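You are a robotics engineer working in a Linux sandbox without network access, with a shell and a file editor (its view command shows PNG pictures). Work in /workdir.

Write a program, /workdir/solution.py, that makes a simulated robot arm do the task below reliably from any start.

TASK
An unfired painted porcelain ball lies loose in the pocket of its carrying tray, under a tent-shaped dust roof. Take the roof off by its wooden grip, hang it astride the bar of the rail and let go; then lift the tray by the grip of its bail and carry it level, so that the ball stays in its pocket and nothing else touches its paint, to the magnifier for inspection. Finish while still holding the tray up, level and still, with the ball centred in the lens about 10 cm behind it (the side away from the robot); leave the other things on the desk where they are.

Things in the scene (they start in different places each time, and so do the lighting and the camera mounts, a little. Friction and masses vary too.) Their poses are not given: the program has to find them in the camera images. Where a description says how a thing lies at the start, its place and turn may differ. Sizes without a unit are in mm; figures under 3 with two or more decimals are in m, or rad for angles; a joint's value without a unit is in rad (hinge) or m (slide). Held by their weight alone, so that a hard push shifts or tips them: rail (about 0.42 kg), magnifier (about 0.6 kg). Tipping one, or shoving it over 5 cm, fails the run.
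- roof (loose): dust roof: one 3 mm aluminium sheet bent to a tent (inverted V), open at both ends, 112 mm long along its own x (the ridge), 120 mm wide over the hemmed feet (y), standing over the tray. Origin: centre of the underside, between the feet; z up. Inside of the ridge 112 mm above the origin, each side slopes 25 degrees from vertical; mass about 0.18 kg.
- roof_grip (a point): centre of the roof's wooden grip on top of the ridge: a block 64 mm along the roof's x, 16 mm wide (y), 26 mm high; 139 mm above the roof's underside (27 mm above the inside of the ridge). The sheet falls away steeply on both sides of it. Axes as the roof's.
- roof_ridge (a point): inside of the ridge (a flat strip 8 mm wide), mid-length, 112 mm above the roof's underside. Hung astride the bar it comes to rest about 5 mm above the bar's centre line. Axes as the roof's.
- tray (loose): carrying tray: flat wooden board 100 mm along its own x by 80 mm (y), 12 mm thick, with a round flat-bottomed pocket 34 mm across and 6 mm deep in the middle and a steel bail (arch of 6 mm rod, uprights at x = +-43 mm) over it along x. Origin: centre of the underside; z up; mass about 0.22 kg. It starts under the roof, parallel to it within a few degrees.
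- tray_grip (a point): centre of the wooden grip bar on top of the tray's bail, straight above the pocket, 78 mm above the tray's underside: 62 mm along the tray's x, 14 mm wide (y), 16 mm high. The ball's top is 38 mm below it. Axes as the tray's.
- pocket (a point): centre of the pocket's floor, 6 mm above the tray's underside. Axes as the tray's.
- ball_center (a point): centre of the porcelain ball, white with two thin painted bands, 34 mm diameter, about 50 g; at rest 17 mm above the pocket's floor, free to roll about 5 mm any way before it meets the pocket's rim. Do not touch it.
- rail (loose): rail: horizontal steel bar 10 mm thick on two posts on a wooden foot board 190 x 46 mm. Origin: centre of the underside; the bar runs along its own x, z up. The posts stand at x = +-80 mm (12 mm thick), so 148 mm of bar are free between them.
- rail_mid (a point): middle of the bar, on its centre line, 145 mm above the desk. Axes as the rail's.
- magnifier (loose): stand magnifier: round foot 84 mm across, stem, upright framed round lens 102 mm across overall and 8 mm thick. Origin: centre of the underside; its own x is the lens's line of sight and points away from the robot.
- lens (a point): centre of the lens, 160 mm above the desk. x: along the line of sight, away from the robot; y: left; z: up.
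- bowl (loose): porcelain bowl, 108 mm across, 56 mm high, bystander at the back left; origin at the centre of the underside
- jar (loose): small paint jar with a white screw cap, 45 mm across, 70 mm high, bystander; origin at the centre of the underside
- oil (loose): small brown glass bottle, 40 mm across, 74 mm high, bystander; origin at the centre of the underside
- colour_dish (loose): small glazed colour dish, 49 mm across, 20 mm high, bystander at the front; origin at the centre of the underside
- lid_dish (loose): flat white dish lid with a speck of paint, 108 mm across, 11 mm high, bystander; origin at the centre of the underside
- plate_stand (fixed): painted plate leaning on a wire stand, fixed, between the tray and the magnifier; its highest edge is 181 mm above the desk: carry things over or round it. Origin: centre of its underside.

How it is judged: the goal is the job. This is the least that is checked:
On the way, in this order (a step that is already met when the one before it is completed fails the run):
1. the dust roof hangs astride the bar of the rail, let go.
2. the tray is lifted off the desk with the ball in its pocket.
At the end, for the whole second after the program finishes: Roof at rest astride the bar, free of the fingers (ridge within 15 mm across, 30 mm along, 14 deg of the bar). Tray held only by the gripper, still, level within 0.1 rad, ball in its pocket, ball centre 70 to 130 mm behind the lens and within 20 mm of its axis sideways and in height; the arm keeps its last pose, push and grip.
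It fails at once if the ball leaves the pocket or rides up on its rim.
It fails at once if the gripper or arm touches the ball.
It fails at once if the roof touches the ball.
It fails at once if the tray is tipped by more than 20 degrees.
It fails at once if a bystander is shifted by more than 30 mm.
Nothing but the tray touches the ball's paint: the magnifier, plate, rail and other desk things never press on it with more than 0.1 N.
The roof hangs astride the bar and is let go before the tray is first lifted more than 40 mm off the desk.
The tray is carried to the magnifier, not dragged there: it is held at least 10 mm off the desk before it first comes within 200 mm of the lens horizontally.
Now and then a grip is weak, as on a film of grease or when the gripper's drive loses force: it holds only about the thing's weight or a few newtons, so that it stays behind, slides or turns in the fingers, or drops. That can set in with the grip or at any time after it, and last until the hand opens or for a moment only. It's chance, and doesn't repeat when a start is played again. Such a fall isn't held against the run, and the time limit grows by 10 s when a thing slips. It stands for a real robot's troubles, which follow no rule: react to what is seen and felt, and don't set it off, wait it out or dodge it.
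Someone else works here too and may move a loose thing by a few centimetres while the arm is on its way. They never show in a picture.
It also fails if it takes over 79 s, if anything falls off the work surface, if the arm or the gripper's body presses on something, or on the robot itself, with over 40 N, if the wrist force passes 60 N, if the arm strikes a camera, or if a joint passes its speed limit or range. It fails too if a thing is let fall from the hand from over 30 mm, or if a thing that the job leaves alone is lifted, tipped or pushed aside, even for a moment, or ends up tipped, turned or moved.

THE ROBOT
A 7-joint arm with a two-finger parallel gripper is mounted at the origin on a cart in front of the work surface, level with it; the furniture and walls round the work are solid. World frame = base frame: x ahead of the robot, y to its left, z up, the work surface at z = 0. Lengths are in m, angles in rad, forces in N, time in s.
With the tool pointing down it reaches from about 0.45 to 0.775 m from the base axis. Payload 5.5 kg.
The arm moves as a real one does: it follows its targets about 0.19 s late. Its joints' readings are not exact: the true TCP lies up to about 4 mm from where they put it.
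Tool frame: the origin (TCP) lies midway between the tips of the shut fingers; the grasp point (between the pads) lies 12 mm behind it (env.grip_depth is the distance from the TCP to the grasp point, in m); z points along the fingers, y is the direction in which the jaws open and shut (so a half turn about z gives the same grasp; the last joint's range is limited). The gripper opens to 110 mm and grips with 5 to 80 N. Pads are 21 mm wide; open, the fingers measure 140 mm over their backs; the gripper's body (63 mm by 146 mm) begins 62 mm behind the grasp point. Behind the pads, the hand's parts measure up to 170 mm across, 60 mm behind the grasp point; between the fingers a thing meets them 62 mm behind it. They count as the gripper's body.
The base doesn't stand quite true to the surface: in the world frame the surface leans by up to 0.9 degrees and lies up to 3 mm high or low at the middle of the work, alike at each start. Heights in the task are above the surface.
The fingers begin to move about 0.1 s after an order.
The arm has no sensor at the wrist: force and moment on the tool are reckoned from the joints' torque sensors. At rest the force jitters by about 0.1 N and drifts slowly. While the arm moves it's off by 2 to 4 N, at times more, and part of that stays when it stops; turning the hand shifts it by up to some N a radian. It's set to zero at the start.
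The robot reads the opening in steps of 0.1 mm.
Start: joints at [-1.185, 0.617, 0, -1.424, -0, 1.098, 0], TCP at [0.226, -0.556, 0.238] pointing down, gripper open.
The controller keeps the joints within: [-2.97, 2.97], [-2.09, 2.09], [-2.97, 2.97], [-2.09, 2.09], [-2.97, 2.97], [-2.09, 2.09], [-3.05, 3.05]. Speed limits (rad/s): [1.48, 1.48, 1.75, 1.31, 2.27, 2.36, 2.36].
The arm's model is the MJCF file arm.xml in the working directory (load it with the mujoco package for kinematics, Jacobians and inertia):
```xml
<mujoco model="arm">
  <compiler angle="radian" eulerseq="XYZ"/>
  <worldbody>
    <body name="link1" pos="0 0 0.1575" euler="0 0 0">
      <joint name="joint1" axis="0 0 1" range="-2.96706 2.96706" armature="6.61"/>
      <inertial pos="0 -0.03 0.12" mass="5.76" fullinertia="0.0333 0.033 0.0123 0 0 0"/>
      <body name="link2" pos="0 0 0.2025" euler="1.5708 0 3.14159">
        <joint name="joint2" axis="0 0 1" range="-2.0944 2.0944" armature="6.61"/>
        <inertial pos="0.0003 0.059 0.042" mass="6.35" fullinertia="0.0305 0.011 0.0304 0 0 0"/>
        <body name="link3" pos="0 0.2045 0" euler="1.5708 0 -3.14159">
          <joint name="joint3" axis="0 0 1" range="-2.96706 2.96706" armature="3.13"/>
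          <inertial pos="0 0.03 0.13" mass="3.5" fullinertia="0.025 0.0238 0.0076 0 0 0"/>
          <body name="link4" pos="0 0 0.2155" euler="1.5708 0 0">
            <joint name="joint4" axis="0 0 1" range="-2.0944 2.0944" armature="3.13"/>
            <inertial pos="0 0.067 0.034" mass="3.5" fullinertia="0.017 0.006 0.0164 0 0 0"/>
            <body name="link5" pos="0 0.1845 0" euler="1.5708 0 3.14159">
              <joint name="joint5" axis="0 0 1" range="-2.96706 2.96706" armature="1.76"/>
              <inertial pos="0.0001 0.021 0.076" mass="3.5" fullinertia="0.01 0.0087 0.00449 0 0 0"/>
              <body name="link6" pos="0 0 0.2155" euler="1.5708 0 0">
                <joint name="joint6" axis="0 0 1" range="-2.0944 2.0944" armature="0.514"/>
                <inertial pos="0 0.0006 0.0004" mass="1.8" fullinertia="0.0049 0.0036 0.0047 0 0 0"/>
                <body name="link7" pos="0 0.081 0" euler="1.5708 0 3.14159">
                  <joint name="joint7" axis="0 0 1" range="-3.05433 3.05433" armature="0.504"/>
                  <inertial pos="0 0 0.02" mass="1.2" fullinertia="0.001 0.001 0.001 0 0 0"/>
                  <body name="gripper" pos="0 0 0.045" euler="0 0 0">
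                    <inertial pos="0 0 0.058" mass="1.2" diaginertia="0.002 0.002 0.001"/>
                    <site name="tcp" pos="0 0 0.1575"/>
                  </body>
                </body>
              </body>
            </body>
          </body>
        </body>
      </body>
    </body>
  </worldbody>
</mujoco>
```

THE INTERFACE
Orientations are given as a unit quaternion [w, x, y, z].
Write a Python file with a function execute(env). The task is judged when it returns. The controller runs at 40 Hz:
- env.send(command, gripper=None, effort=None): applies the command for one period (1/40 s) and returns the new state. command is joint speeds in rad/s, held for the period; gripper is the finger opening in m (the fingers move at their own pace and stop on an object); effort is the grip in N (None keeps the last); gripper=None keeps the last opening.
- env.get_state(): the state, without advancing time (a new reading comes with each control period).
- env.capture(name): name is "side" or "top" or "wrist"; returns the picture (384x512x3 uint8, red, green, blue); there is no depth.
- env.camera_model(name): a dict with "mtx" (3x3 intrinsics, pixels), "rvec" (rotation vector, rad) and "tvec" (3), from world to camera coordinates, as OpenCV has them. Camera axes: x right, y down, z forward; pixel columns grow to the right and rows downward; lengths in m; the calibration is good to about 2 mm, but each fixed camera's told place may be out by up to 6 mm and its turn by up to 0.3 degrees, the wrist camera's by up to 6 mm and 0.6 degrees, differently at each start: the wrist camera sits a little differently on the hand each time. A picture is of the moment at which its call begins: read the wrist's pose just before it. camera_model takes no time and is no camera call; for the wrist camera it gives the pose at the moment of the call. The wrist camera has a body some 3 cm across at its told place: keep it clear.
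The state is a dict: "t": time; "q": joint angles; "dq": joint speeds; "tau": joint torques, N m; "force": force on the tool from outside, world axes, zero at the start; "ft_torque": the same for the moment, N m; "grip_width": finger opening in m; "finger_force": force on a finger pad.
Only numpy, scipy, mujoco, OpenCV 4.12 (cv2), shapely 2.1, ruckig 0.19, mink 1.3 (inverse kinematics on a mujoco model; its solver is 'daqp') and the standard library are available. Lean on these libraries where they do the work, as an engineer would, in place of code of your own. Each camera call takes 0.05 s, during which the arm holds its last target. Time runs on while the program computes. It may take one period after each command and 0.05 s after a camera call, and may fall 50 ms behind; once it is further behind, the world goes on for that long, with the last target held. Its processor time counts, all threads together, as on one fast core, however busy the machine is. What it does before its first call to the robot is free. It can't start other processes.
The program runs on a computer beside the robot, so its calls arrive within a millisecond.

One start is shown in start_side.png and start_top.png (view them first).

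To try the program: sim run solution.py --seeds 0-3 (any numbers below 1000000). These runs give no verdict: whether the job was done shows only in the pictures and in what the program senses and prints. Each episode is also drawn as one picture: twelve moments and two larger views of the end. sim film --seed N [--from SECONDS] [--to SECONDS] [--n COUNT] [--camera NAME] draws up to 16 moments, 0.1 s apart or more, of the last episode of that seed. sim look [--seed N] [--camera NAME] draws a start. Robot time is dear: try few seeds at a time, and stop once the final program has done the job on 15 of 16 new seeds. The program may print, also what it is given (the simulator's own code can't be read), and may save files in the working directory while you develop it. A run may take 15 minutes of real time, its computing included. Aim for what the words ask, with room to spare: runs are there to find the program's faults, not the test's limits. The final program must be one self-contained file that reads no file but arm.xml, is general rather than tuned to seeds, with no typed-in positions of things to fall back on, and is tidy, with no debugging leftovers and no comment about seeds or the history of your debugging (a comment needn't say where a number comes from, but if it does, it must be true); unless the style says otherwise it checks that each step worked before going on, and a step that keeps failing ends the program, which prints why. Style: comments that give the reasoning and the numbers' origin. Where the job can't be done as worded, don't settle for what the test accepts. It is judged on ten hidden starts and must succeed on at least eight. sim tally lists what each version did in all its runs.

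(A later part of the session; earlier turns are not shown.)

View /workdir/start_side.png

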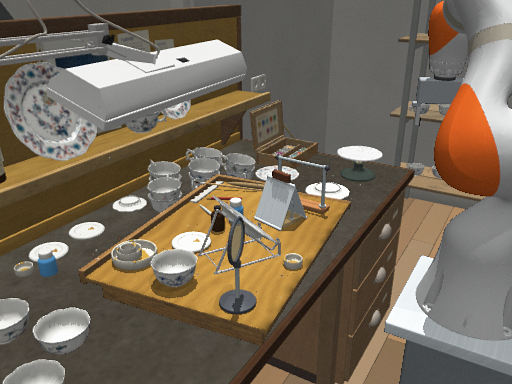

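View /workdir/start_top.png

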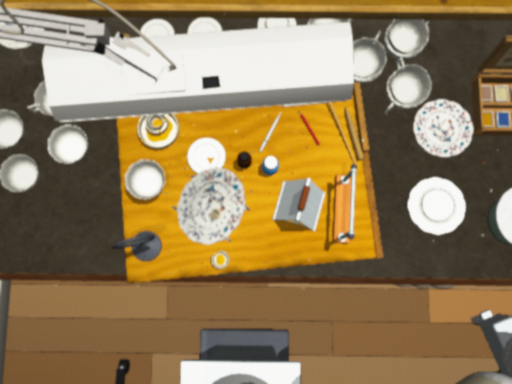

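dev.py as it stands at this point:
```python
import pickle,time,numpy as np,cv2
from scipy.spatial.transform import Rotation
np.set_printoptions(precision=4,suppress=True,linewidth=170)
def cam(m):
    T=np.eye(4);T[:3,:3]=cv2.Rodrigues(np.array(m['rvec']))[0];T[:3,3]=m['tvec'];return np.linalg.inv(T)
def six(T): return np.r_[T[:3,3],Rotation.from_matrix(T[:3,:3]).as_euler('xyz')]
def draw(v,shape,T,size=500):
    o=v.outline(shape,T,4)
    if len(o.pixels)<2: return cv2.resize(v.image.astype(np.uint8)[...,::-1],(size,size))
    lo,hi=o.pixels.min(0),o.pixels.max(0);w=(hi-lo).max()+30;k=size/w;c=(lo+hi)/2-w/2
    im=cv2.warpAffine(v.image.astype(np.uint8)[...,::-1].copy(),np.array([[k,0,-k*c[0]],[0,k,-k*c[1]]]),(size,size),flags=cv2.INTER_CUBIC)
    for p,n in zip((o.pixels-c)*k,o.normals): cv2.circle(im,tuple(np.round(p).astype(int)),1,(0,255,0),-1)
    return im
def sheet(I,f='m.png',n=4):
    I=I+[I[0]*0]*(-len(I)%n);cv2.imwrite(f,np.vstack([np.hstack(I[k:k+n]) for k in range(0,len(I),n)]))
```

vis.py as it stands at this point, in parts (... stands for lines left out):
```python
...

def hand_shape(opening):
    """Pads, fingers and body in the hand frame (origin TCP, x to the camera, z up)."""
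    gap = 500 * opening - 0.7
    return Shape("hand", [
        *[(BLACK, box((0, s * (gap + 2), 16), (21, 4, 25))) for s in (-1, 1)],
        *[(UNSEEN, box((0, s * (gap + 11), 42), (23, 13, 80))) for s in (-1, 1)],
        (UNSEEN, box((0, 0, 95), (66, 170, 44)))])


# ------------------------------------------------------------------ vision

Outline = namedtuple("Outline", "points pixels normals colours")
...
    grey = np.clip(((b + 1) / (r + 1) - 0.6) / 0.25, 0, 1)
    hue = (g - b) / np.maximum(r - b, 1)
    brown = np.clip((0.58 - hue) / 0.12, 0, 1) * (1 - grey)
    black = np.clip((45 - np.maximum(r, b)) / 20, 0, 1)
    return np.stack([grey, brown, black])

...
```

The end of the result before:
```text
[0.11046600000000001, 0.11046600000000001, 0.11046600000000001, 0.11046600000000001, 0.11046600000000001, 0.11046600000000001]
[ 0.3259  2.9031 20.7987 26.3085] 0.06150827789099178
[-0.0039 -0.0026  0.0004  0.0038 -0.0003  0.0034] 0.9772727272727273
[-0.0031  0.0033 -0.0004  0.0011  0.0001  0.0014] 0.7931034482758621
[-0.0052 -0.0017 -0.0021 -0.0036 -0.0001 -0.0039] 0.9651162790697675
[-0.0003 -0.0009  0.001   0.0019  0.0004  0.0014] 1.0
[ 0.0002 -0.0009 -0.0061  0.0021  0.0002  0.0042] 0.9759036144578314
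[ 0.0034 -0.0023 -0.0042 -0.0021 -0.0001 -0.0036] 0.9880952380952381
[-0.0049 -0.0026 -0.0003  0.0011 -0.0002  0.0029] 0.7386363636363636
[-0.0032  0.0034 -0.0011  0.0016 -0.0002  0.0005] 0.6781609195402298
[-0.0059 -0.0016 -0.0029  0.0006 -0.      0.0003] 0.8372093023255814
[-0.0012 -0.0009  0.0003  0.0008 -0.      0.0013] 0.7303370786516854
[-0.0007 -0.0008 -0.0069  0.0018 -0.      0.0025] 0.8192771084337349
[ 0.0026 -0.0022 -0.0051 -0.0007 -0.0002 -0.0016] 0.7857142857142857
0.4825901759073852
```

```bash
cd /workdir; python - <<'E'
s=open('vis.py').read()
a=s.index('    gap = 500');b=s.index('# ------------------------------------------------------------------ vision')
s=s[:a]+'''    gap = 500 * opening
    return Shape("hand", [
        *[(BLACK, box((0, s * (gap + 1.5), 13), (21, 3, 26))) for s in (-1, 1)],
        *[(UNSEEN, box((0, s * (gap + 12), 43), (23, 16, 86))) for s in (-1, 1)],
        (UNSEEN, box((0, 0, 96), (63, 170, 20)))])


'''+s[b:]
s=s.replace("(45 - np.maximum(r, b)) / 20","(65 - np.maximum(r, b)) / 25")
open('vis.py','w').write(s)
E
cat > main.py <<'E'


# ------------------------------------------------------------------ the robot

PERIOD = 1 / 40
FLIP = np.diag([-1.0, 1.0, -1.0, 1.0])  # tool frame <-> hand frame (z up)
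Pace = namedtuple("Pace", "speed acceleration turn_speed turn_acceleration")
FREE = Pace(0.30, 0.9, 1.3, 3.5)
CARRY = Pace(0.18, 0.4, 0.9, 2.0)
NEAR = Pace(0.08, 0.4, 0.5, 2.0)
TOUCH = Pace(0.01, 0.2, 0.2, 1.0)


class Robot:
    def __init__(self, env):
        model = mujoco.MjModel.from_xml_path("arm.xml")
        self.ordered = mink.Configuration(model)
        self.measured = mink.Configuration(model)
        self.reach = mink.FrameTask("tcp", "site", 1.0, 1.0)
        self.elbow = mink.PostureTask(model, [0, 0, 0.1, 0, 0, 0, 0])
        self.elbow.set_target(np.zeros(7))
        self.env = env
        self.state = env.get_state()
        self.ordered.update(self.state["q"])
        hand = self.hand()
        self.target = np.r_[hand[:3, 3], yaw_of(hand)]
        self.mount_error = np.eye(4)

    def hand(self):
        self.measured.update(self.state["q"])
        return self.measured.get_transform_frame_to_world("tcp", "site").as_matrix() @ FLIP

    def step(self, opening=None, effort=None):
        self.reach.set_target(mink.SE3.from_matrix(pose(*self.target) @ FLIP))
        speeds = mink.solve_ik(self.ordered, [self.reach, self.elbow], PERIOD, "daqp", 1e-6)
        self.ordered.integrate_inplace(speeds, PERIOD)
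        self.state = self.env.send(speeds, opening, effort)

    def wait(self, seconds, opening=None, effort=None):
        for _ in range(round(seconds / PERIOD)):
            self.step(opening, effort)

    def move(self, goal, pace, stop=None, settle=0.35):
        azimuth = np.arctan2(goal[1, 3], goal[0, 3])
        yaw = azimuth + (yaw_of(goal) - azimuth + np.pi) % (2 * np.pi) - np.pi
        plan, given, out = ruckig.Ruckig(4, PERIOD), ruckig.InputParameter(4), ruckig.OutputParameter(4)
        given.current_position = self.target
        given.target_position = [*goal[:3, 3], yaw]
        given.max_velocity = [pace.speed] * 3 + [pace.turn_speed]
        given.max_acceleration = [pace.acceleration] * 3 + [pace.turn_acceleration]
        given.max_jerk = [8 * a for a in given.max_acceleration]
        given.synchronization = ruckig.Synchronization.Phase
        result = ruckig.Result.Working
        while result == ruckig.Result.Working:
            result = plan.update(given, out)
            out.pass_to_input(given)
            self.target = np.array(out.new_position)
            self.step()
            if stop and stop():
                return False
        self.wait(settle)
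        return True

    def fingers(self, opening, speed, effort):
        start = self.state["grip_width"]
        for width in np.linspace(start, opening, 2 + int(abs(opening - start) / speed / PERIOD)):
            self.step(width, effort)

    def view(self, name="wrist", blockers=()):
        self.state = self.env.get_state()
        model = self.env.camera_model(name)
        image = self.env.capture(name)
        camera = np.linalg.inv(nudge(np.r_[model["tvec"], model["rvec"]]))
        if name == "wrist":
            camera = camera @ self.mount_error
        hand = (hand_shape(self.state["grip_width"]), self.hand())
        return View(image, model["mtx"], camera, [hand, *blockers])

STANDING = (0.02, 0.02, 0.004, 0.007, 0.007, 0.2)
HELD = (0.01, 0.002, 0.01, 0.02, 0.2, 0.02)

def find(shape, view, guess, radius=0.06, turn=0.5, pitch=0.004):
    T = search(shape, view, guess, radius, turn, pitch)
    T = refine(shape, [view], T, STANDING, (5, 3, 2)).pose
    T = search(shape, view, T, 0.03, 0, 0.002)
    f = refine(shape, [view], T, STANDING, (4, 3, 2, 2))
    LOG('find', shape, view, f)
    return f

def level(T, yaw=None):
    return pose(*T[:3, 3], half_turn_near(yaw_of(T), np.arctan2(T[1, 3], T[0, 3])) if yaw is None else yaw)

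def execute(env):
    r = Robot(env)
    v = r.view(); hs, H = v.blockers[0]
    f = refine(hs, [v], H, [.004] * 3 + [.005] * 3, (20, 14, 8, 4, 3, 2))
    r.mount_error = np.linalg.inv(v.camera) @ H @ np.linalg.inv(f.pose) @ v.camera
    top = r.view("top")
    P = {s: find(s, top, pose(.56), (.2, .38), np.pi / 2, .008).pose for s in (ROOF, RAIL, MAGNIFIER)}
    up = lambda T, z: pose(*T[:2, 3], z, yaw_of(T))
    def held(shape, G):
        v = r.view(); f = refine(shape, [v], r.hand() @ G, HELD); LOG('held', shape, v, f, np.linalg.inv(r.hand()))
        return np.linalg.inv(r.hand()) @ f.pose
    def pick(shape, h, w):
        for z in (0.25, h + 0.035):
            r.move(up(level(P[shape] @ pose(z=h)), z), FREE)
            r.step(0.06)
            P[shape] = find(shape, r.view(blockers=P.items()), P[shape]).pose
        r.move(level(P[shape] @ pose(z=h - 0.0135)), NEAR)
        P[shape] = find(shape, r.view(blockers=P.items()), P[shape]).pose
        r.wait(.2, w + .012); r.fingers(w - .004, .025, 10); r.wait(.4, 0, 40)
        G = held(shape, np.linalg.inv(r.hand()) @ P[shape])
        r.move(pose(z=.012) @ r.hand(), NEAR); G = held(shape, G)
        r.move(up(r.hand(), .315), CARRY)
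        return held(shape, G)
    G = pick(ROOF, .139, .016); P[TRAY] = P.pop(ROOF)
    for off in (.13, 0):
        r.move(up(level(P[RAIL]) @ pose(y=off), .315), CARRY); G = held(ROOF, G)
        P[RAIL] = find(RAIL, r.view(blockers=[(ROOF, r.hand() @ G)]), P[RAIL], .06 if off else .004, .5 if off else 0).pose
        if off: rail = P[RAIL]
    r.view("side")
    goal = level(rail @ pose(z=.150)) @ pose(*-apply(G, (0, 0, .112)))
    r.move(pose(z=.07) @ goal, CARRY); G = held(ROOF, G)
    r.move(pose(z=.008) @ goal, CARRY); G = held(ROOF, G)
    f0 = r.state["force"][2]
    ok = r.move(pose(z=-.008) @ goal, TOUCH, lambda: r.state["force"][2] - f0 > 4)
    print("touch", not ok, r.hand()[2, 3] - goal[2, 3])
    r.target[2] = r.hand()[2, 3]; r.wait(.2)
    r.fingers(.03, .04, 10); r.wait(.2, .06)
    P[ROOF] = r.hand() @ G
    r.move(up(r.hand(), .25), FREE)
    v = r.view(); f = refine(ROOF, [v], P[ROOF], (.01, .01, .01, .1, .1, .1)); LOG('hung', ROOF, v, f, np.linalg.inv(rail)); r.view("side")
    G = pick(TRAY, .078, .014); P.pop(TRAY)
    for z in (.315, None, None):
        spot = P[MAGNIFIER] @ pose(.1, 0, .16)
        goal = level(spot, half_turn_near(yaw_of(spot) + np.pi / 2, r.target[3])) @ pose(*-apply(G, (0, 0, .023)))
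        r.move(up(goal, z) if z else goal, CARRY); G = held(TRAY, G)
        P[MAGNIFIER] = find(MAGNIFIER, r.view(blockers=[(TRAY, r.hand() @ G)]), P[MAGNIFIER]).pose
    r.view("side"); r.view("top")
E
cat > rec.py <<'E'

# ---- development recorder
import pickle as _pk, traceback as _tb
_R = dict(shots=[], log=[], fits=[])
def _six(T): return np.r_[T[:3, 3] * 1000, Rotation.from_matrix(T[:3, :3]).as_euler('xyz') * 1000].round(1)
def LOG(tag, shape, view, f, rel=np.eye(4)):
    st = _R['env'].get_state()
    _R['fits'].append(dict(tag=tag, shape=shape.name, shot=len(_R['shots']) - 1, camera=view.camera, pose=f.pose, support=f.support, t=st['t'], blockers=[(b.name, B) for b, B in view.blockers], rel=rel))
class _Env:
    def __init__(s, e): s.e = e; s.grip_depth = e.grip_depth; s.get_state = e.get_state; s.camera_model = e.camera_model
    def send(s, c, gripper=None, effort=None):
        st = s.e.send(c, gripper, effort); _R['log'].append(dict(st, g=gripper, e=effort)); return st
    def capture(s, n):
        st = s.e.get_state(); m = s.e.camera_model(n); im = s.e.capture(n); _R['shots'].append(dict(name=n, st=st, m=m, im=im)); return im
_execute = execute
def execute(env):
    for k in ('shots', 'log', 'fits'): _R[k] = []
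    _R['env'] = E = _Env(env)
    try: _execute(E)
    except Exception: print(_tb.format_exc())
    finally:
        n = 'd/r_%d.pkl' % int(abs(env.camera_model('side')['tvec'][0]) * 1e7); print(n)
        try: E.capture('side')
        finally: _pk.dump({k: _R[k] for k in ('shots', 'log', 'fits')}, open(n, 'wb'))
E
cat > run.sh <<'E'
cat vis.py main.py rec.py > devrun.py
sim run devrun.py --seeds $1 | tee out.txt
python - <<'P'
import re,os
for s,f in re.findall(r'seed (\d+): .*?(d/r_\d+.pkl)',open('out.txt').read(),re.S):
    if os.path.exists(f): os.replace(f,f'd/run{s}.pkl')
P
E
cat > show.py <<'E'
import sys
from vis import *;from dev import *
SH={s.name:s for s in(ROOF,RAIL,TRAY,MAGNIFIER)}
def load(seed): return pickle.load(open(f'd/run{seed}.pkl','rb'))
def viewof(R,f):
    s=R['shots'][f['shot']];return View(s['im'],s['m']['mtx'],f['camera'],[(SH.get(n) or hand_shape(s['st']['grip_width']),B) for n,B in f['blockers']])
if __name__=='__main__':
    R=load(sys.argv[1]);I=[];t0,t1=map(float,sys.argv[2:4]) if len(sys.argv)>2 else (2,999)
    for f in R['fits']:
        if t0<=f['t']<=t1 and f['shape']!='hand':
            st=R['shots'][f['shot']]['st']
            print('%.2f %s %-9s'%(f['t'],f['tag'],f['shape']),(six(f['rel']@f['pose'])*1000).round(1),'%.2f w=%.1f ff=%.1f'%(f['support'],st['grip_width']*1e3,st['finger_force']),st['force'].round(1))
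            im=draw(viewof(R,f),SH[f['shape']],f['pose'],400);cv2.putText(im,'%.1f'%f['t'],(5,20),0,.7,(0,0,255),2);I.append(im)
    if len(I)>25:I=[I[int(k)] for k in np.linspace(0,len(I)-1,25)]
    sheet(I,n=5)
E
sh run.sh 0; python show.py 0
```

View /workdir/m.png

```text
seed 0: ran (35.19 s, 0.59 s of it while the program computed)
  peaks (forces smoothed over 0.04 s; joint_speed as a share of its limit): {'wrist_N': 10.99, 'joint_speed': 0.49}
  printed:
    touch True 0.0012597564780953419
    d/r_4622317.pkl
seed 0 drawn, picture: /workdir/pics/film_15_0.png
1 run
3.04 find roof      [ 493.  -121.6   -3.6   14.4   -3.5  217.1] 0.99 w=110.5 ff=0.0 [-6.8 -3.8 -0.6]
4.19 find roof      [ 492.7 -122.2   -5.4   16.4   -1.2  217.2] 0.96 w=60.0 ff=0.0 [-7.2 -2.7  0.4]
5.59 find roof      [ 492.3 -122.9   -6.    15.2    1.2  217.6] 0.83 w=60.0 ff=0.0 [-6.7 -3.7  0.1]
7.27 held roof      [   0.2    1.6 -121.2   13.9    7.4    0.9] 0.83 w=15.8 ff=40.0 [-7.4 -2.4  2.7]
8.17 held roof      [   0.3    1.1 -121.1   10.6    5.9    0.6] 0.83 w=15.8 ff=40.0 [-5.8 -2.6 -3.1]
10.17 held roof      [   0.2    1.1 -121.3   10.4    8.     1. ] 0.82 w=15.8 ff=40.0 [-6.7 -3.8 -2. ]
11.32 held roof      [   0.2    1.1 -121.3   10.9    8.     1.7] 0.82 w=15.8 ff=40.0 [-7.9 -2.4 -3.4]
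11.37 find rail      [ 529.5 -263.9   -4.1   12.3    5.7   54.6] 0.95 w=15.8 ff=40.0 [-7.9 -2.6 -3.6]
13.07 held roof      [   0.2    1.  -122.2    9.7    5.4    3.2] 0.88 w=15.8 ff=40.0 [-5.3 -1.6 -2.1]
13.12 find rail      [ 529.9 -263.8   -4.1   19.5    6.1   66.4] 0.91 w=15.8 ff=40.0 [-5.3 -1.6 -2. ]
14.67 held roof      [   0.4    1.1 -120.9   11.3    6.4    2.1] 0.80 w=15.8 ff=40.0 [-6.5 -3.2 -1.5]
15.99 held roof      [   0.4    1.1 -120.9   11.2    7.1    1.8] 0.79 w=15.8 ff=40.0 [-5.8 -1.3 -1.9]
18.92 hung roof      [-0.4 -0.6 35.5  1.9 -3.   0.9] 0.98 w=60.0 ff=0.0 [-6.5 -2.4 -1.6]
20.34 find tray      [ 490.2 -122.6   -7.1   12.5    4.2  185.5] 0.65 w=60.0 ff=0.0 [-6.4 -3.6 -0.5]
21.69 find tray      [ 489.9 -124.6   -7.9    3.8    4.1  186.3] 0.75 w=60.0 ff=0.0 [-6.3 -2.2 -0.9]
23.14 find tray      [ 492.3 -124.    -3.9   13.     6.   183.5] 0.86 w=60.0 ff=0.0 [-6.3 -3.3  0.8]
24.87 held tray      [  2.2   0.8 -60.9  14.   -4.6   0.8] 0.85 w=13.8 ff=40.0 [-6.9 -3.1  1.6]
25.77 held tray      [ -0.1   0.3 -61.9   6.8  20.9   0.8] 0.79 w=13.8 ff=40.0 [-6.7 -3.  -3.1]
28.12 held tray      [  2.2   0.7 -61.4  11.6 -10.9  -1. ] 0.76 w=13.8 ff=40.0 [-7.5 -3.1 -3.9]
31.32 held tray      [  2.    0.5 -61.2  10.6  -1.7   2.9] 0.75 w=13.8 ff=40.0 [ 0.6 -0.9 -3.5]
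31.37 find magnifier [424.  238.3   1.8   8.   -1.7 318.6] 1.00 w=13.8 ff=40.0 [ 0.6 -0.8 -3.3]
32.99 held tray      [  2.1   0.5 -62.   10.3 -17.1   1. ] 0.78 w=13.8 ff=40.0 [-1.4 -0.1 -1.1]
33.04 find magnifier [425.2 237.5   0.9   7.3  -6.2 317.9] 0.93 w=13.8 ff=40.0 [-1.2 -0.2 -1.1]
33.69 held tray      [  2.    0.5 -62.   10.3 -16.3   1.8] 0.76 w=13.8 ff=40.0 [-0.6  0.7 -1.8]
33.74 find magnifier [425.1 237.5   0.9   7.8  -6.  318.7] 0.94 w=13.8 ff=40.0 [-0.8  0.7 -1.9]
```

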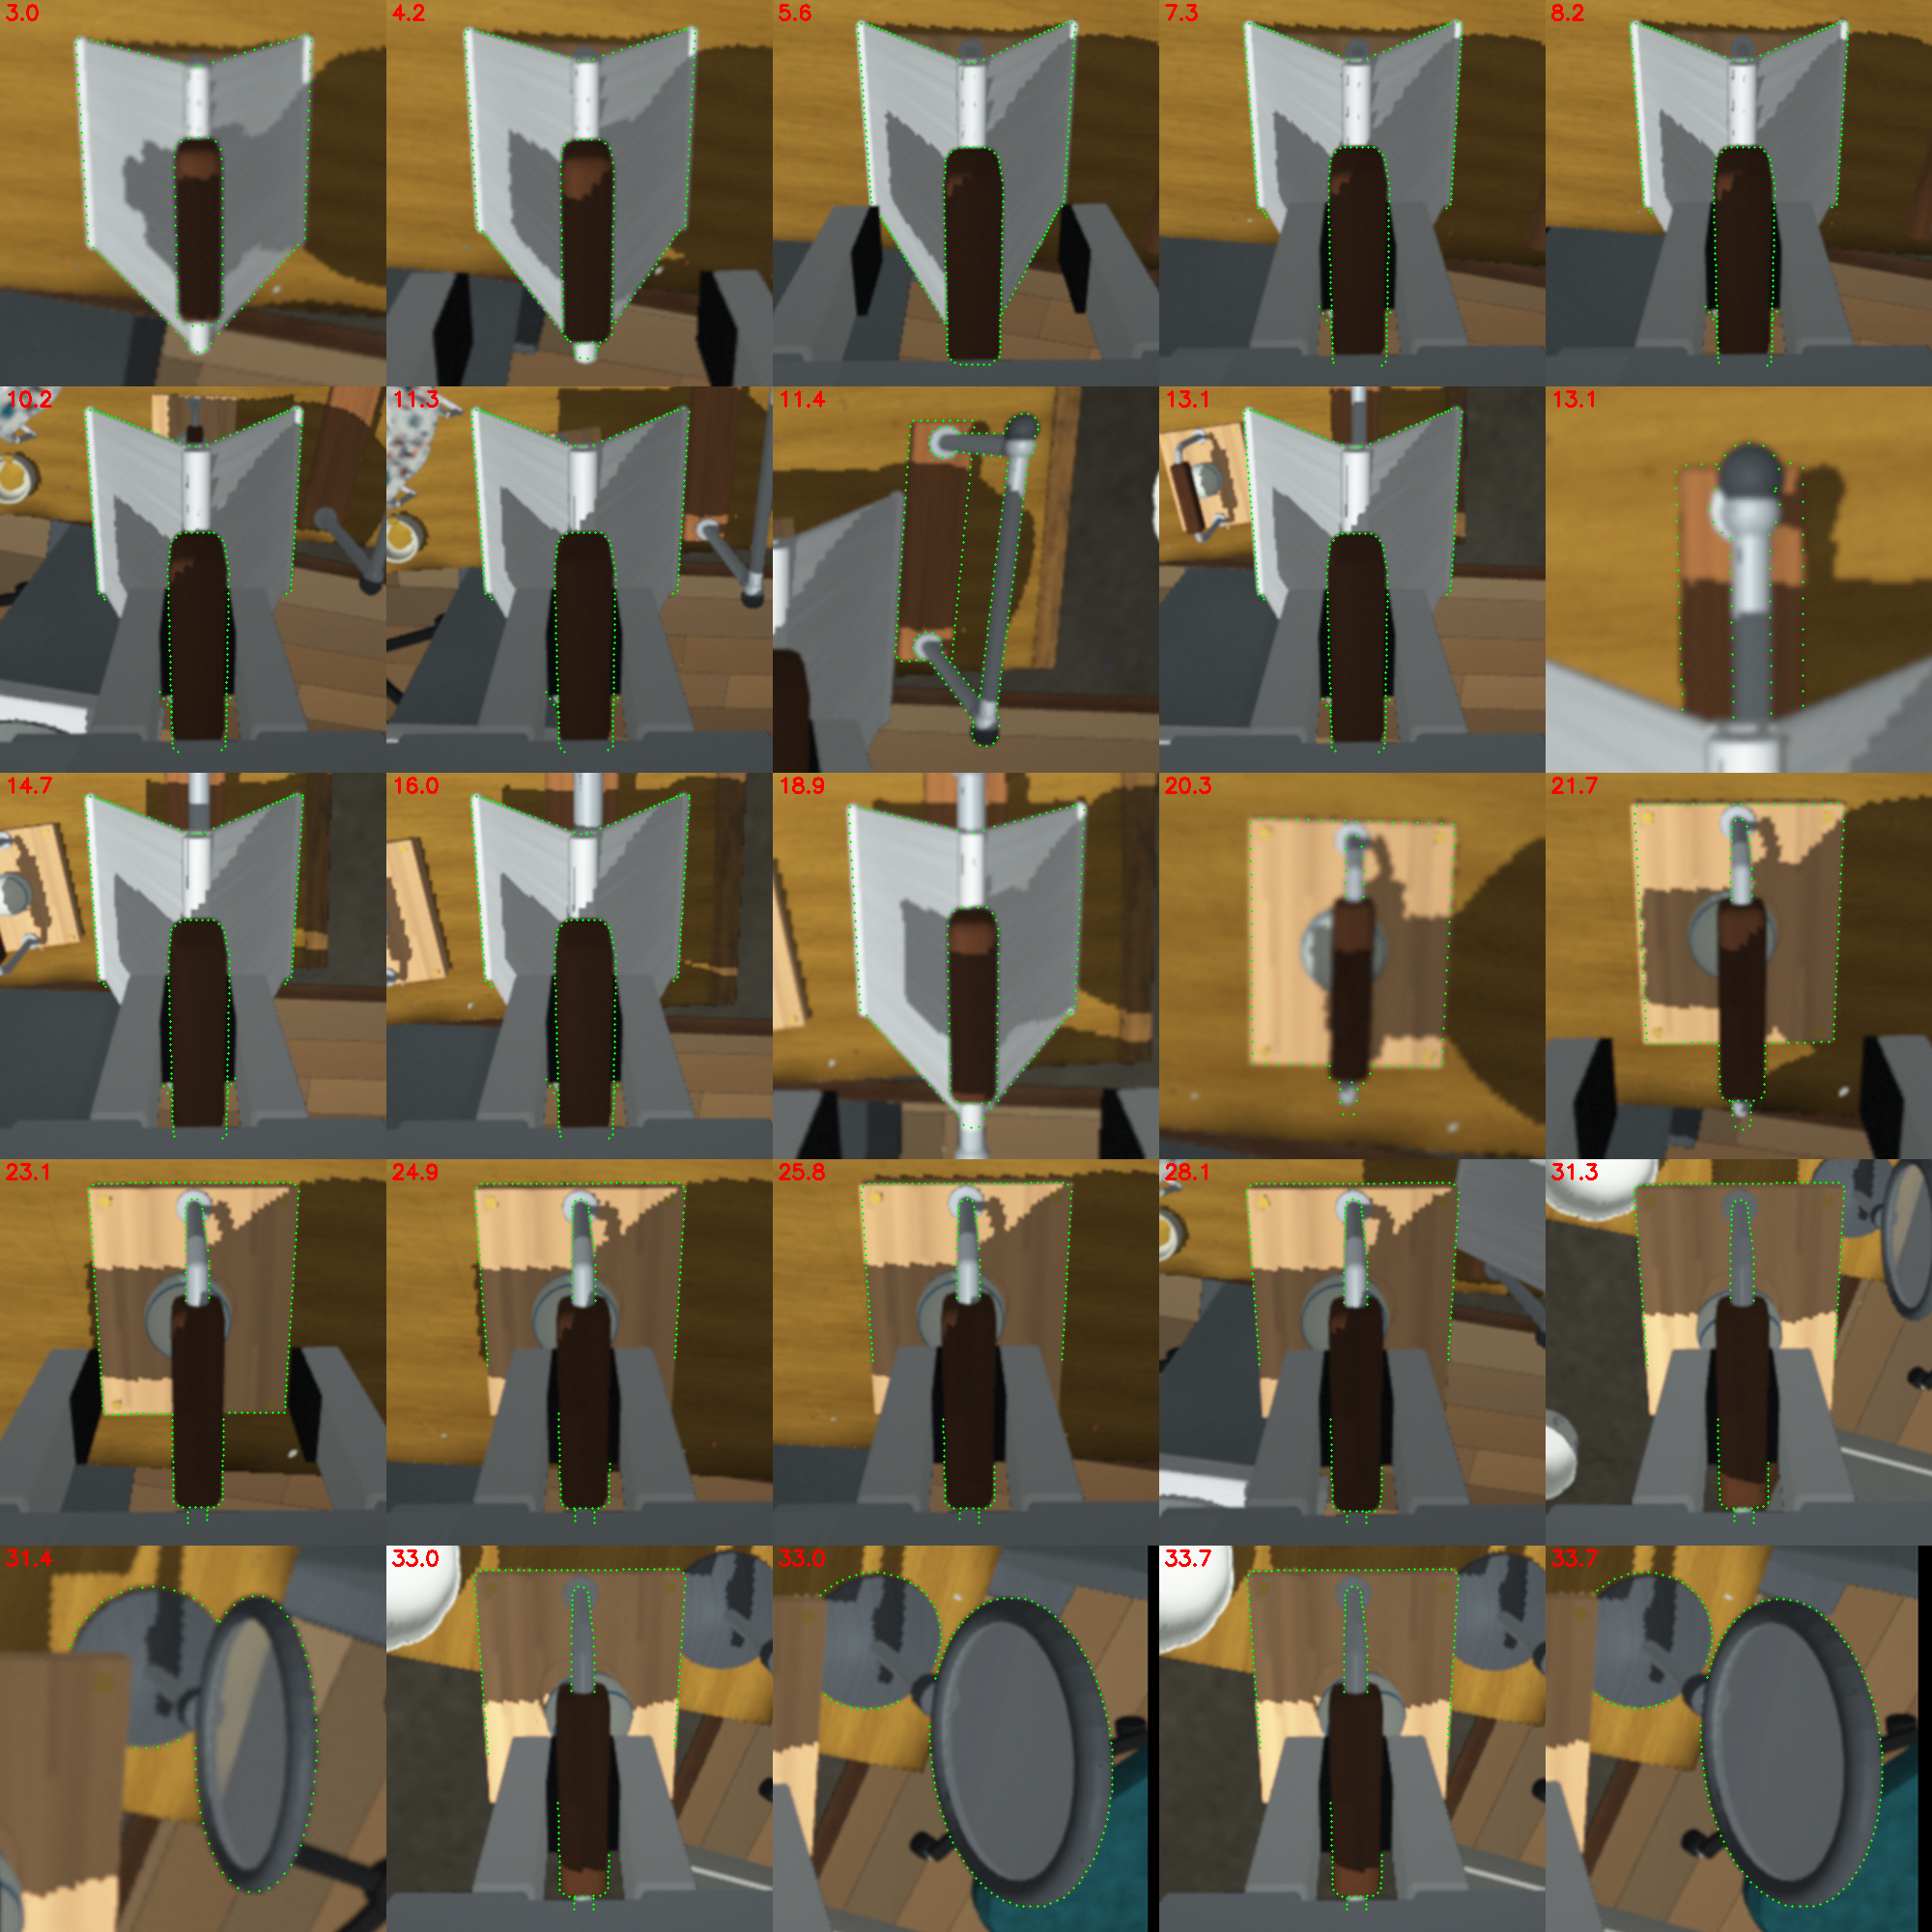

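View /workdir/pics/film_15_0.png

```bash
cd /workdir; python - <<'E'
from show import *
R=load(0);I=[]
for f in R['fits']:
    if round(f['t'],1) in(13.1,21.7,23.1,33.0) and f['shape'] in('roof','tray'):
        im=R['shots'][f['shot']]['im'];I.append(cv2.resize(im[...,::-1],None,fx=2,fy=2,interpolation=cv2.INTER_CUBIC))
        if f['shape']=='tray':
            v=viewof(R,f)
            for p in[(.04,.025,.012),(.0,-.03,.012),(-.01,.032,.012),(.02,0,.086),(0,0,.086),(.07,.03,0),(0,-.06,0),(.006,.012,.034)]:
                u=v.project(f['pose'],np.array([p]))[0].round().astype(int);r,g,b=im[u[1],u[0]].astype(float);print(p,(r,g,b),'b/r %.2f hue %.2f'%(b/r,(g-b)/max(r-b,1)))
sheet(I,n=2)
for l in R['log']:
    if 16<l['t']<17.6 or 6.2<l['t']<7.1: print('%.3f'%l['t'],l['force'].round(1),round(l['grip_width']*1e3,1),round(l['finger_force'],1),l['g'])
E
```

View /workdir/m.png

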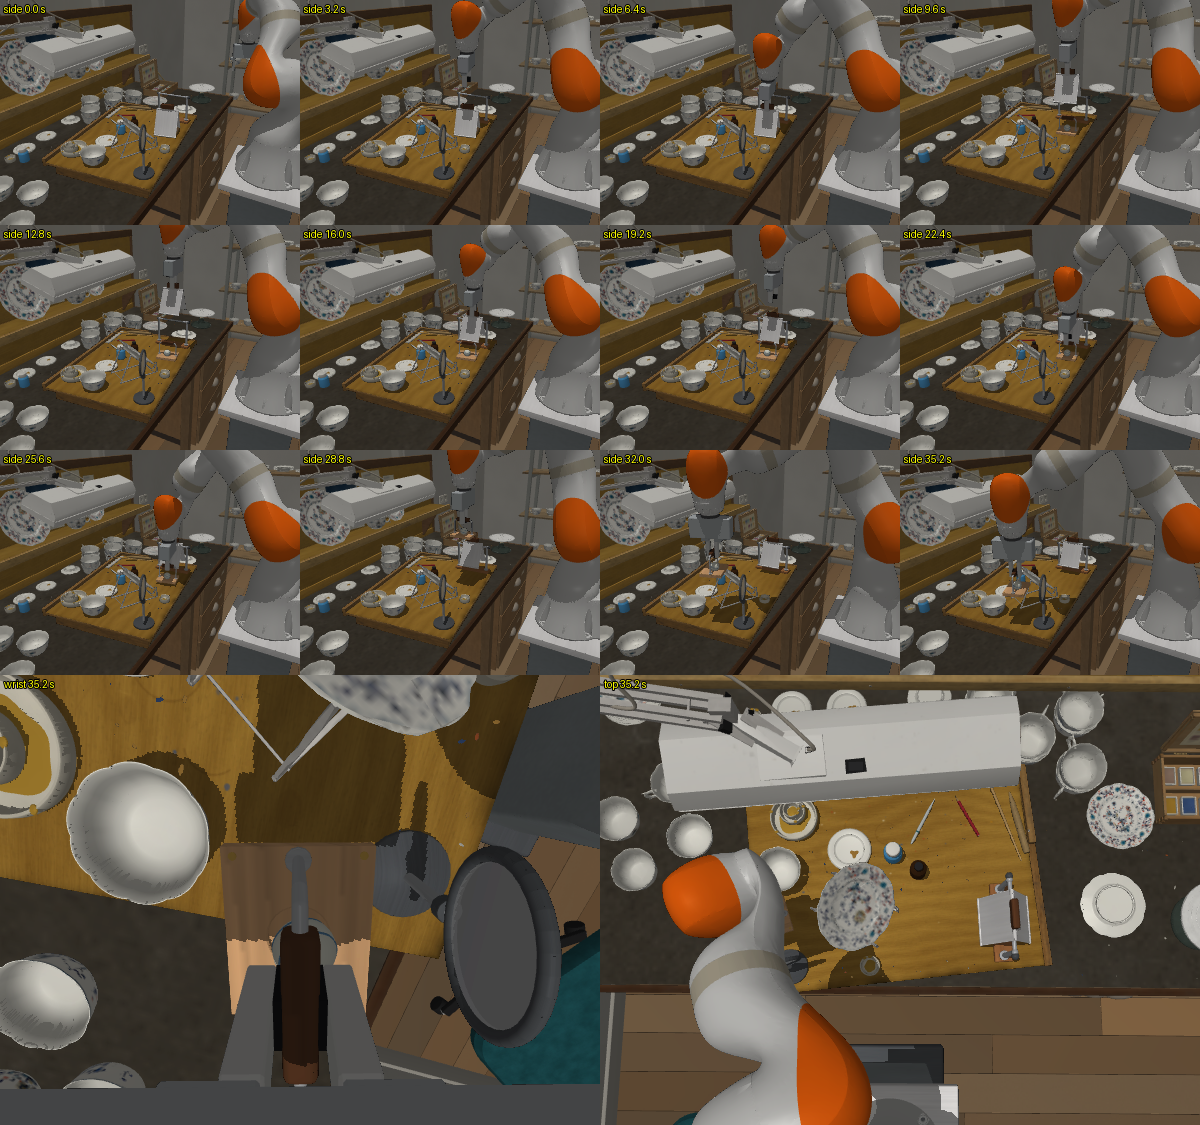

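```text
(0.04, 0.025, 0.012) (np.float64(231.0), np.float64(192.0), np.float64(137.0)) b/r 0.59 hue 0.59
(0.0, -0.03, 0.012) (np.float64(97.0), np.float64(76.0), np.float64(53.0)) b/r 0.55 hue 0.52
(-0.01, 0.032, 0.012) (np.float64(108.0), np.float64(85.0), np.float64(59.0)) b/r 0.55 hue 0.53
(0.02, 0, 0.086) (np.float64(39.0), np.float64(25.0), np.float64(18.0)) b/r 0.46 hue 0.33
(0, 0, 0.086) (np.float64(36.0), np.float64(24.0), np.float64(17.0)) b/r 0.47 hue 0.37
(0.07, 0.03, 0) (np.float64(171.0), np.float64(130.0), np.float64(53.0)) b/r 0.31 hue 0.65
(0, -0.06, 0) (np.float64(63.0), np.float64(46.0), np.float64(20.0)) b/r 0.32 hue 0.60
(0.006, 0.012, 0.034) (np.float64(111.0), np.float64(116.0), np.float64(110.0)) b/r 0.99 hue 6.00
(0.04, 0.025, 0.012) (np.float64(233.0), np.float64(195.0), np.float64(140.0)) b/r 0.60 hue 0.59
(0.0, -0.03, 0.012) (np.float64(97.0), np.float64(76.0), np.float64(54.0)) b/r 0.56 hue 0.51
(-0.01, 0.032, 0.012) (np.float64(111.0), np.float64(86.0), np.float64(61.0)) b/r 0.55 hue 0.50
(0.02, 0, 0.086) (np.float64(33.0), np.float64(22.0), np.float64(15.0)) b/r 0.45 hue 0.39
(0, 0, 0.086) (np.float64(35.0), np.float64(23.0), np.float64(15.0)) b/r 0.43 hue 0.40
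(0.07, 0.03, 0) (np.float64(168.0), np.float64(128.0), np.float64(52.0)) b/r 0.31 hue 0.66
(0, -0.06, 0) (np.float64(62.0), np.float64(44.0), np.float64(17.0)) b/r 0.27 hue 0.60
(0.006, 0.012, 0.034) (np.float64(111.0), np.float64(117.0), np.float64(110.0)) b/r 0.99 hue 7.00
(0.04, 0.025, 0.012) (np.float64(131.0), np.float64(103.0), np.float64(73.0)) b/r 0.56 hue 0.52
(0.0, -0.03, 0.012) (np.float64(113.0), np.float64(89.0), np.float64(63.0)) b/r 0.56 hue 0.52
(-0.01, 0.032, 0.012) (np.float64(246.0), np.float64(220.0), np.float64(160.0)) b/r 0.65 hue 0.70
(0.02, 0, 0.086) (np.float64(40.0), np.float64(26.0), np.float64(18.0)) b/r 0.45 hue 0.36
(0, 0, 0.086) (np.float64(40.0), np.float64(27.0), np.float64(18.0)) b/r 0.45 hue 0.41
(0.07, 0.03, 0) (np.float64(83.0), np.float64(63.0), np.float64(27.0)) b/r 0.33 hue 0.64
(0, -0.06, 0) (np.float64(170.0), np.float64(126.0), np.float64(51.0)) b/r 0.30 hue 0.63
(0.006, 0.012, 0.034) (np.float64(116.0), np.float64(123.0), np.float64(117.0)) b/r 1.01 hue 6.00
6.217 [-6.9 -3.6  0.3] 30.2 0.0 0.0268932
6.242 [-6.9 -3.3  0.2] 29.6 0.0 0.02627265
6.267 [-6.8 -3.7  0.3] 29.1 0.0 0.0256521
6.292 [-6.8 -3.7  0.2] 28.4 0.0 0.02503155
6.317 [-6.7 -3.6  0.2] 27.8 0.0 0.024411000000000002
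6.342 [-6.7 -3.6  0.2] 27.1 0.0 0.02379045
6.367 [-6.8 -3.6  0.3] 26.6 0.0 0.0231699
6.392 [-6.8 -3.7  0.3] 25.9 0.0 0.022549350000000003
6.417 [-6.7 -3.5  0.2] 25.3 0.0 0.021928800000000002
6.442 [-6.8 -3.4  0.3] 24.7 0.0 0.02130825
6.467 [-6.9 -3.5  0.4] 24.1 0.0 0.0206877
6.492 [-6.7 -3.5  0.2] 23.5 0.0 0.020067150000000002
6.517 [-6.8 -3.6  0.3] 22.8 0.0 0.0194466
6.542 [-6.8 -3.4  0.3] 22.2 0.0 0.01882605
6.567 [-6.8 -3.6  0.2] 21.5 0.0 0.0182055
6.592 [-6.8 -3.4  0.2] 21.0 0.0 0.017584950000000002
6.617 [-6.8 -3.4  0.4] 20.3 0.0 0.0169644
6.642 [-6.7 -3.6  0.4] 19.7 0.0 0.01634385
6.667 [-6.8 -3.6  0.2] 19.2 0.0 0.015723300000000003
6.692 [-6.8 -3.5  0.3] 18.5 0.0 0.015102750000000002
6.717 [-6.9 -3.6  0.3] 17.9 0.0 0.0144822
6.742 [-6.7 -4.   0.3] 17.2 0.2 0.01386165
6.767 [-6.8 -4.   0.4] 16.6 0.2 0.013241100000000002
6.792 [-7.  -3.1  0.7] 16.1 8.8 0.012620550000000001
6.817 [-6.9 -3.3  1. ] 16.1 10.0 0.012
6.842 [-7.2 -2.3  3. ] 15.8 40.0 0
6.867 [-7.3 -2.3  2.6] 15.8 40.0 0
6.892 [-7.2 -2.5  2.9] 15.8 40.0 0
6.917 [-7.4 -2.5  2.6] 15.8 40.0 0
6.942 [-7.3 -2.4  2.6] 15.8 40.0 0
6.967 [-7.4 -2.5  2.6] 15.8 40.0 0
6.992 [-7.1 -2.3  2.7] 15.8 40.0 0
7.017 [-7.3 -2.4  2.6] 15.8 40.0 0
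7.042 [-7.3 -2.3  2.7] 15.8 40.0 0
7.067 [-7.3 -2.4  2.7] 15.8 40.0 0
7.092 [-7.4 -2.3  2.6] 15.8 40.0 0
16.017 [-5.9 -1.4 -1.8] 15.8 40.0 None
16.042 [-5.8 -1.6 -1.8] 15.8 40.0 None
16.067 [-5.8 -1.5 -1.9] 15.8 40.0 None
16.092 [-5.9 -1.4 -1.7] 15.8 40.0 None
16.117 [-5.9 -1.4 -1.7] 15.8 40.0 None
16.142 [-5.9 -1.4 -1.7] 15.8 40.0 None
16.167 [-5.8 -1.4 -1.8] 15.8 40.0 None
16.192 [-5.5 -1.5 -1.8] 15.8 40.0 None
16.217 [-5.9 -1.5 -1.5] 15.8 40.0 None
16.242 [-6.  -1.5 -1.3] 15.8 40.0 None
16.267 [-6.  -1.7 -1.2] 15.8 40.0 None
16.292 [-6.2 -1.6 -1.4] 15.8 40.0 None
16.317 [-6.5 -1.6 -1.3] 15.8 40.0 None
16.342 [-6.5 -1.9 -1.1] 15.8 40.0 None
16.367 [-6.8 -1.9 -1.1] 15.8 40.0 None
16.392 [-6.7 -1.9 -1.3] 15.8 40.0 None
16.417 [-6.7 -1.9 -1.7] 15.8 40.0 None
16.442 [-6.4 -1.8 -1.6] 15.8 40.0 None
16.467 [-6.2 -1.9 -1.6] 15.8 40.0 None
16.492 [-6.  -1.8 -1.8] 15.8 40.0 None
16.517 [-6.  -1.8 -1.7] 15.8 40.0 None
16.542 [-5.8 -1.7 -1.7] 15.8 40.0 None
16.567 [-5.7 -1.5 -1.8] 15.8 40.0 None
16.592 [-6.  -2.4 -1.4] 15.8 40.0 None
16.617 [-6.  -2.4 -1.2] 15.8 40.0 None
16.642 [-6.3 -2.  -1.3] 15.8 40.0 None
16.667 [-6.2 -2.2 -1.4] 15.8 40.0 None
16.692 [-6.6 -2.2 -1.5] 15.8 40.0 None
16.717 [-6.5 -2.  -1.6] 15.8 40.0 None
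16.742 [-6.4 -2.2 -1.5] 15.8 40.0 None
16.767 [-6.5 -2.4 -1.8] 15.8 40.0 None
16.792 [-6.3 -2.5 -2.2] 15.8 40.0 None
16.817 [-6.2 -2.5 -2. ] 15.8 40.0 None
16.842 [-5.9 -2.4 -1.6] 15.8 40.0 None
16.867 [-6.  -2.6 -1.5] 15.8 40.0 None
16.892 [-5.7 -3.  -1.3] 15.8 40.0 None
16.917 [-6.8 -3.5  6.8] 15.8 40.0 None
16.942 [-9.2 -5.6 12.7] 15.8 40.0 None
16.967 [-9.5 -5.9 11.7] 15.8 40.0 None
16.992 [-8.9 -5.5 10.2] 15.8 40.0 None
17.017 [-8.3 -4.9  8.7] 15.8 40.0 None
17.042 [-8.3 -4.8  7.7] 15.8 40.0 None
17.067 [-7.9 -4.5  6.4] 15.8 40.0 None
17.092 [-7.7 -4.3  5.7] 15.8 40.0 None
17.117 [-7.4 -4.2  4.7] 15.8 40.0 None
17.142 [-6.2 -4.   3.9] 16.0 10.0 0.015846000000000002
17.167 [-6.8 -3.5  3.2] 16.0 10.0 0.016789600000000002
17.192 [-6.8 -3.4  2.2] 16.0 10.0 0.0177332
17.217 [-6.5 -3.7  1.5] 16.0 10.0 0.0186768
17.242 [-6.3 -3.7  1.2] 16.0 10.0 0.019620400000000003
17.267 [-6.  -3.3 -0.1] 16.3 0.4 0.020564
17.292 [-6.  -3.7 -0.1] 16.9 0.4 0.0215076
17.317 [-5.9 -3.6 -0.1] 17.7 0.4 0.0224512
17.342 [-5.9 -2.7 -0.3] 18.5 0.0 0.0233948
17.367 [-6.  -2.8 -0.3] 19.3 0.0 0.0243384
17.392 [-5.8 -3.  -0.2] 20.2 0.0 0.025282
17.417 [-6.  -3.  -0.4] 21.1 0.0 0.0262256
17.442 [-6.  -3.  -0.3] 22.0 0.0 0.027169199999999998
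17.467 [-6.  -3.2 -0.3] 23.0 0.0 0.0281128
17.492 [-6.  -3.1 -0.3] 23.9 0.0 0.0290564
17.517 [-6.1 -3.  -0.3] 24.9 0.0 0.03
17.542 [-6.  -3.1 -0.1] 25.8 0.0 0.06
17.567 [-6.1 -3.  -0.6] 26.8 0.0 0.06
17.592 [-6.  -2.9 -0.4] 27.7 0.0 0.06
```

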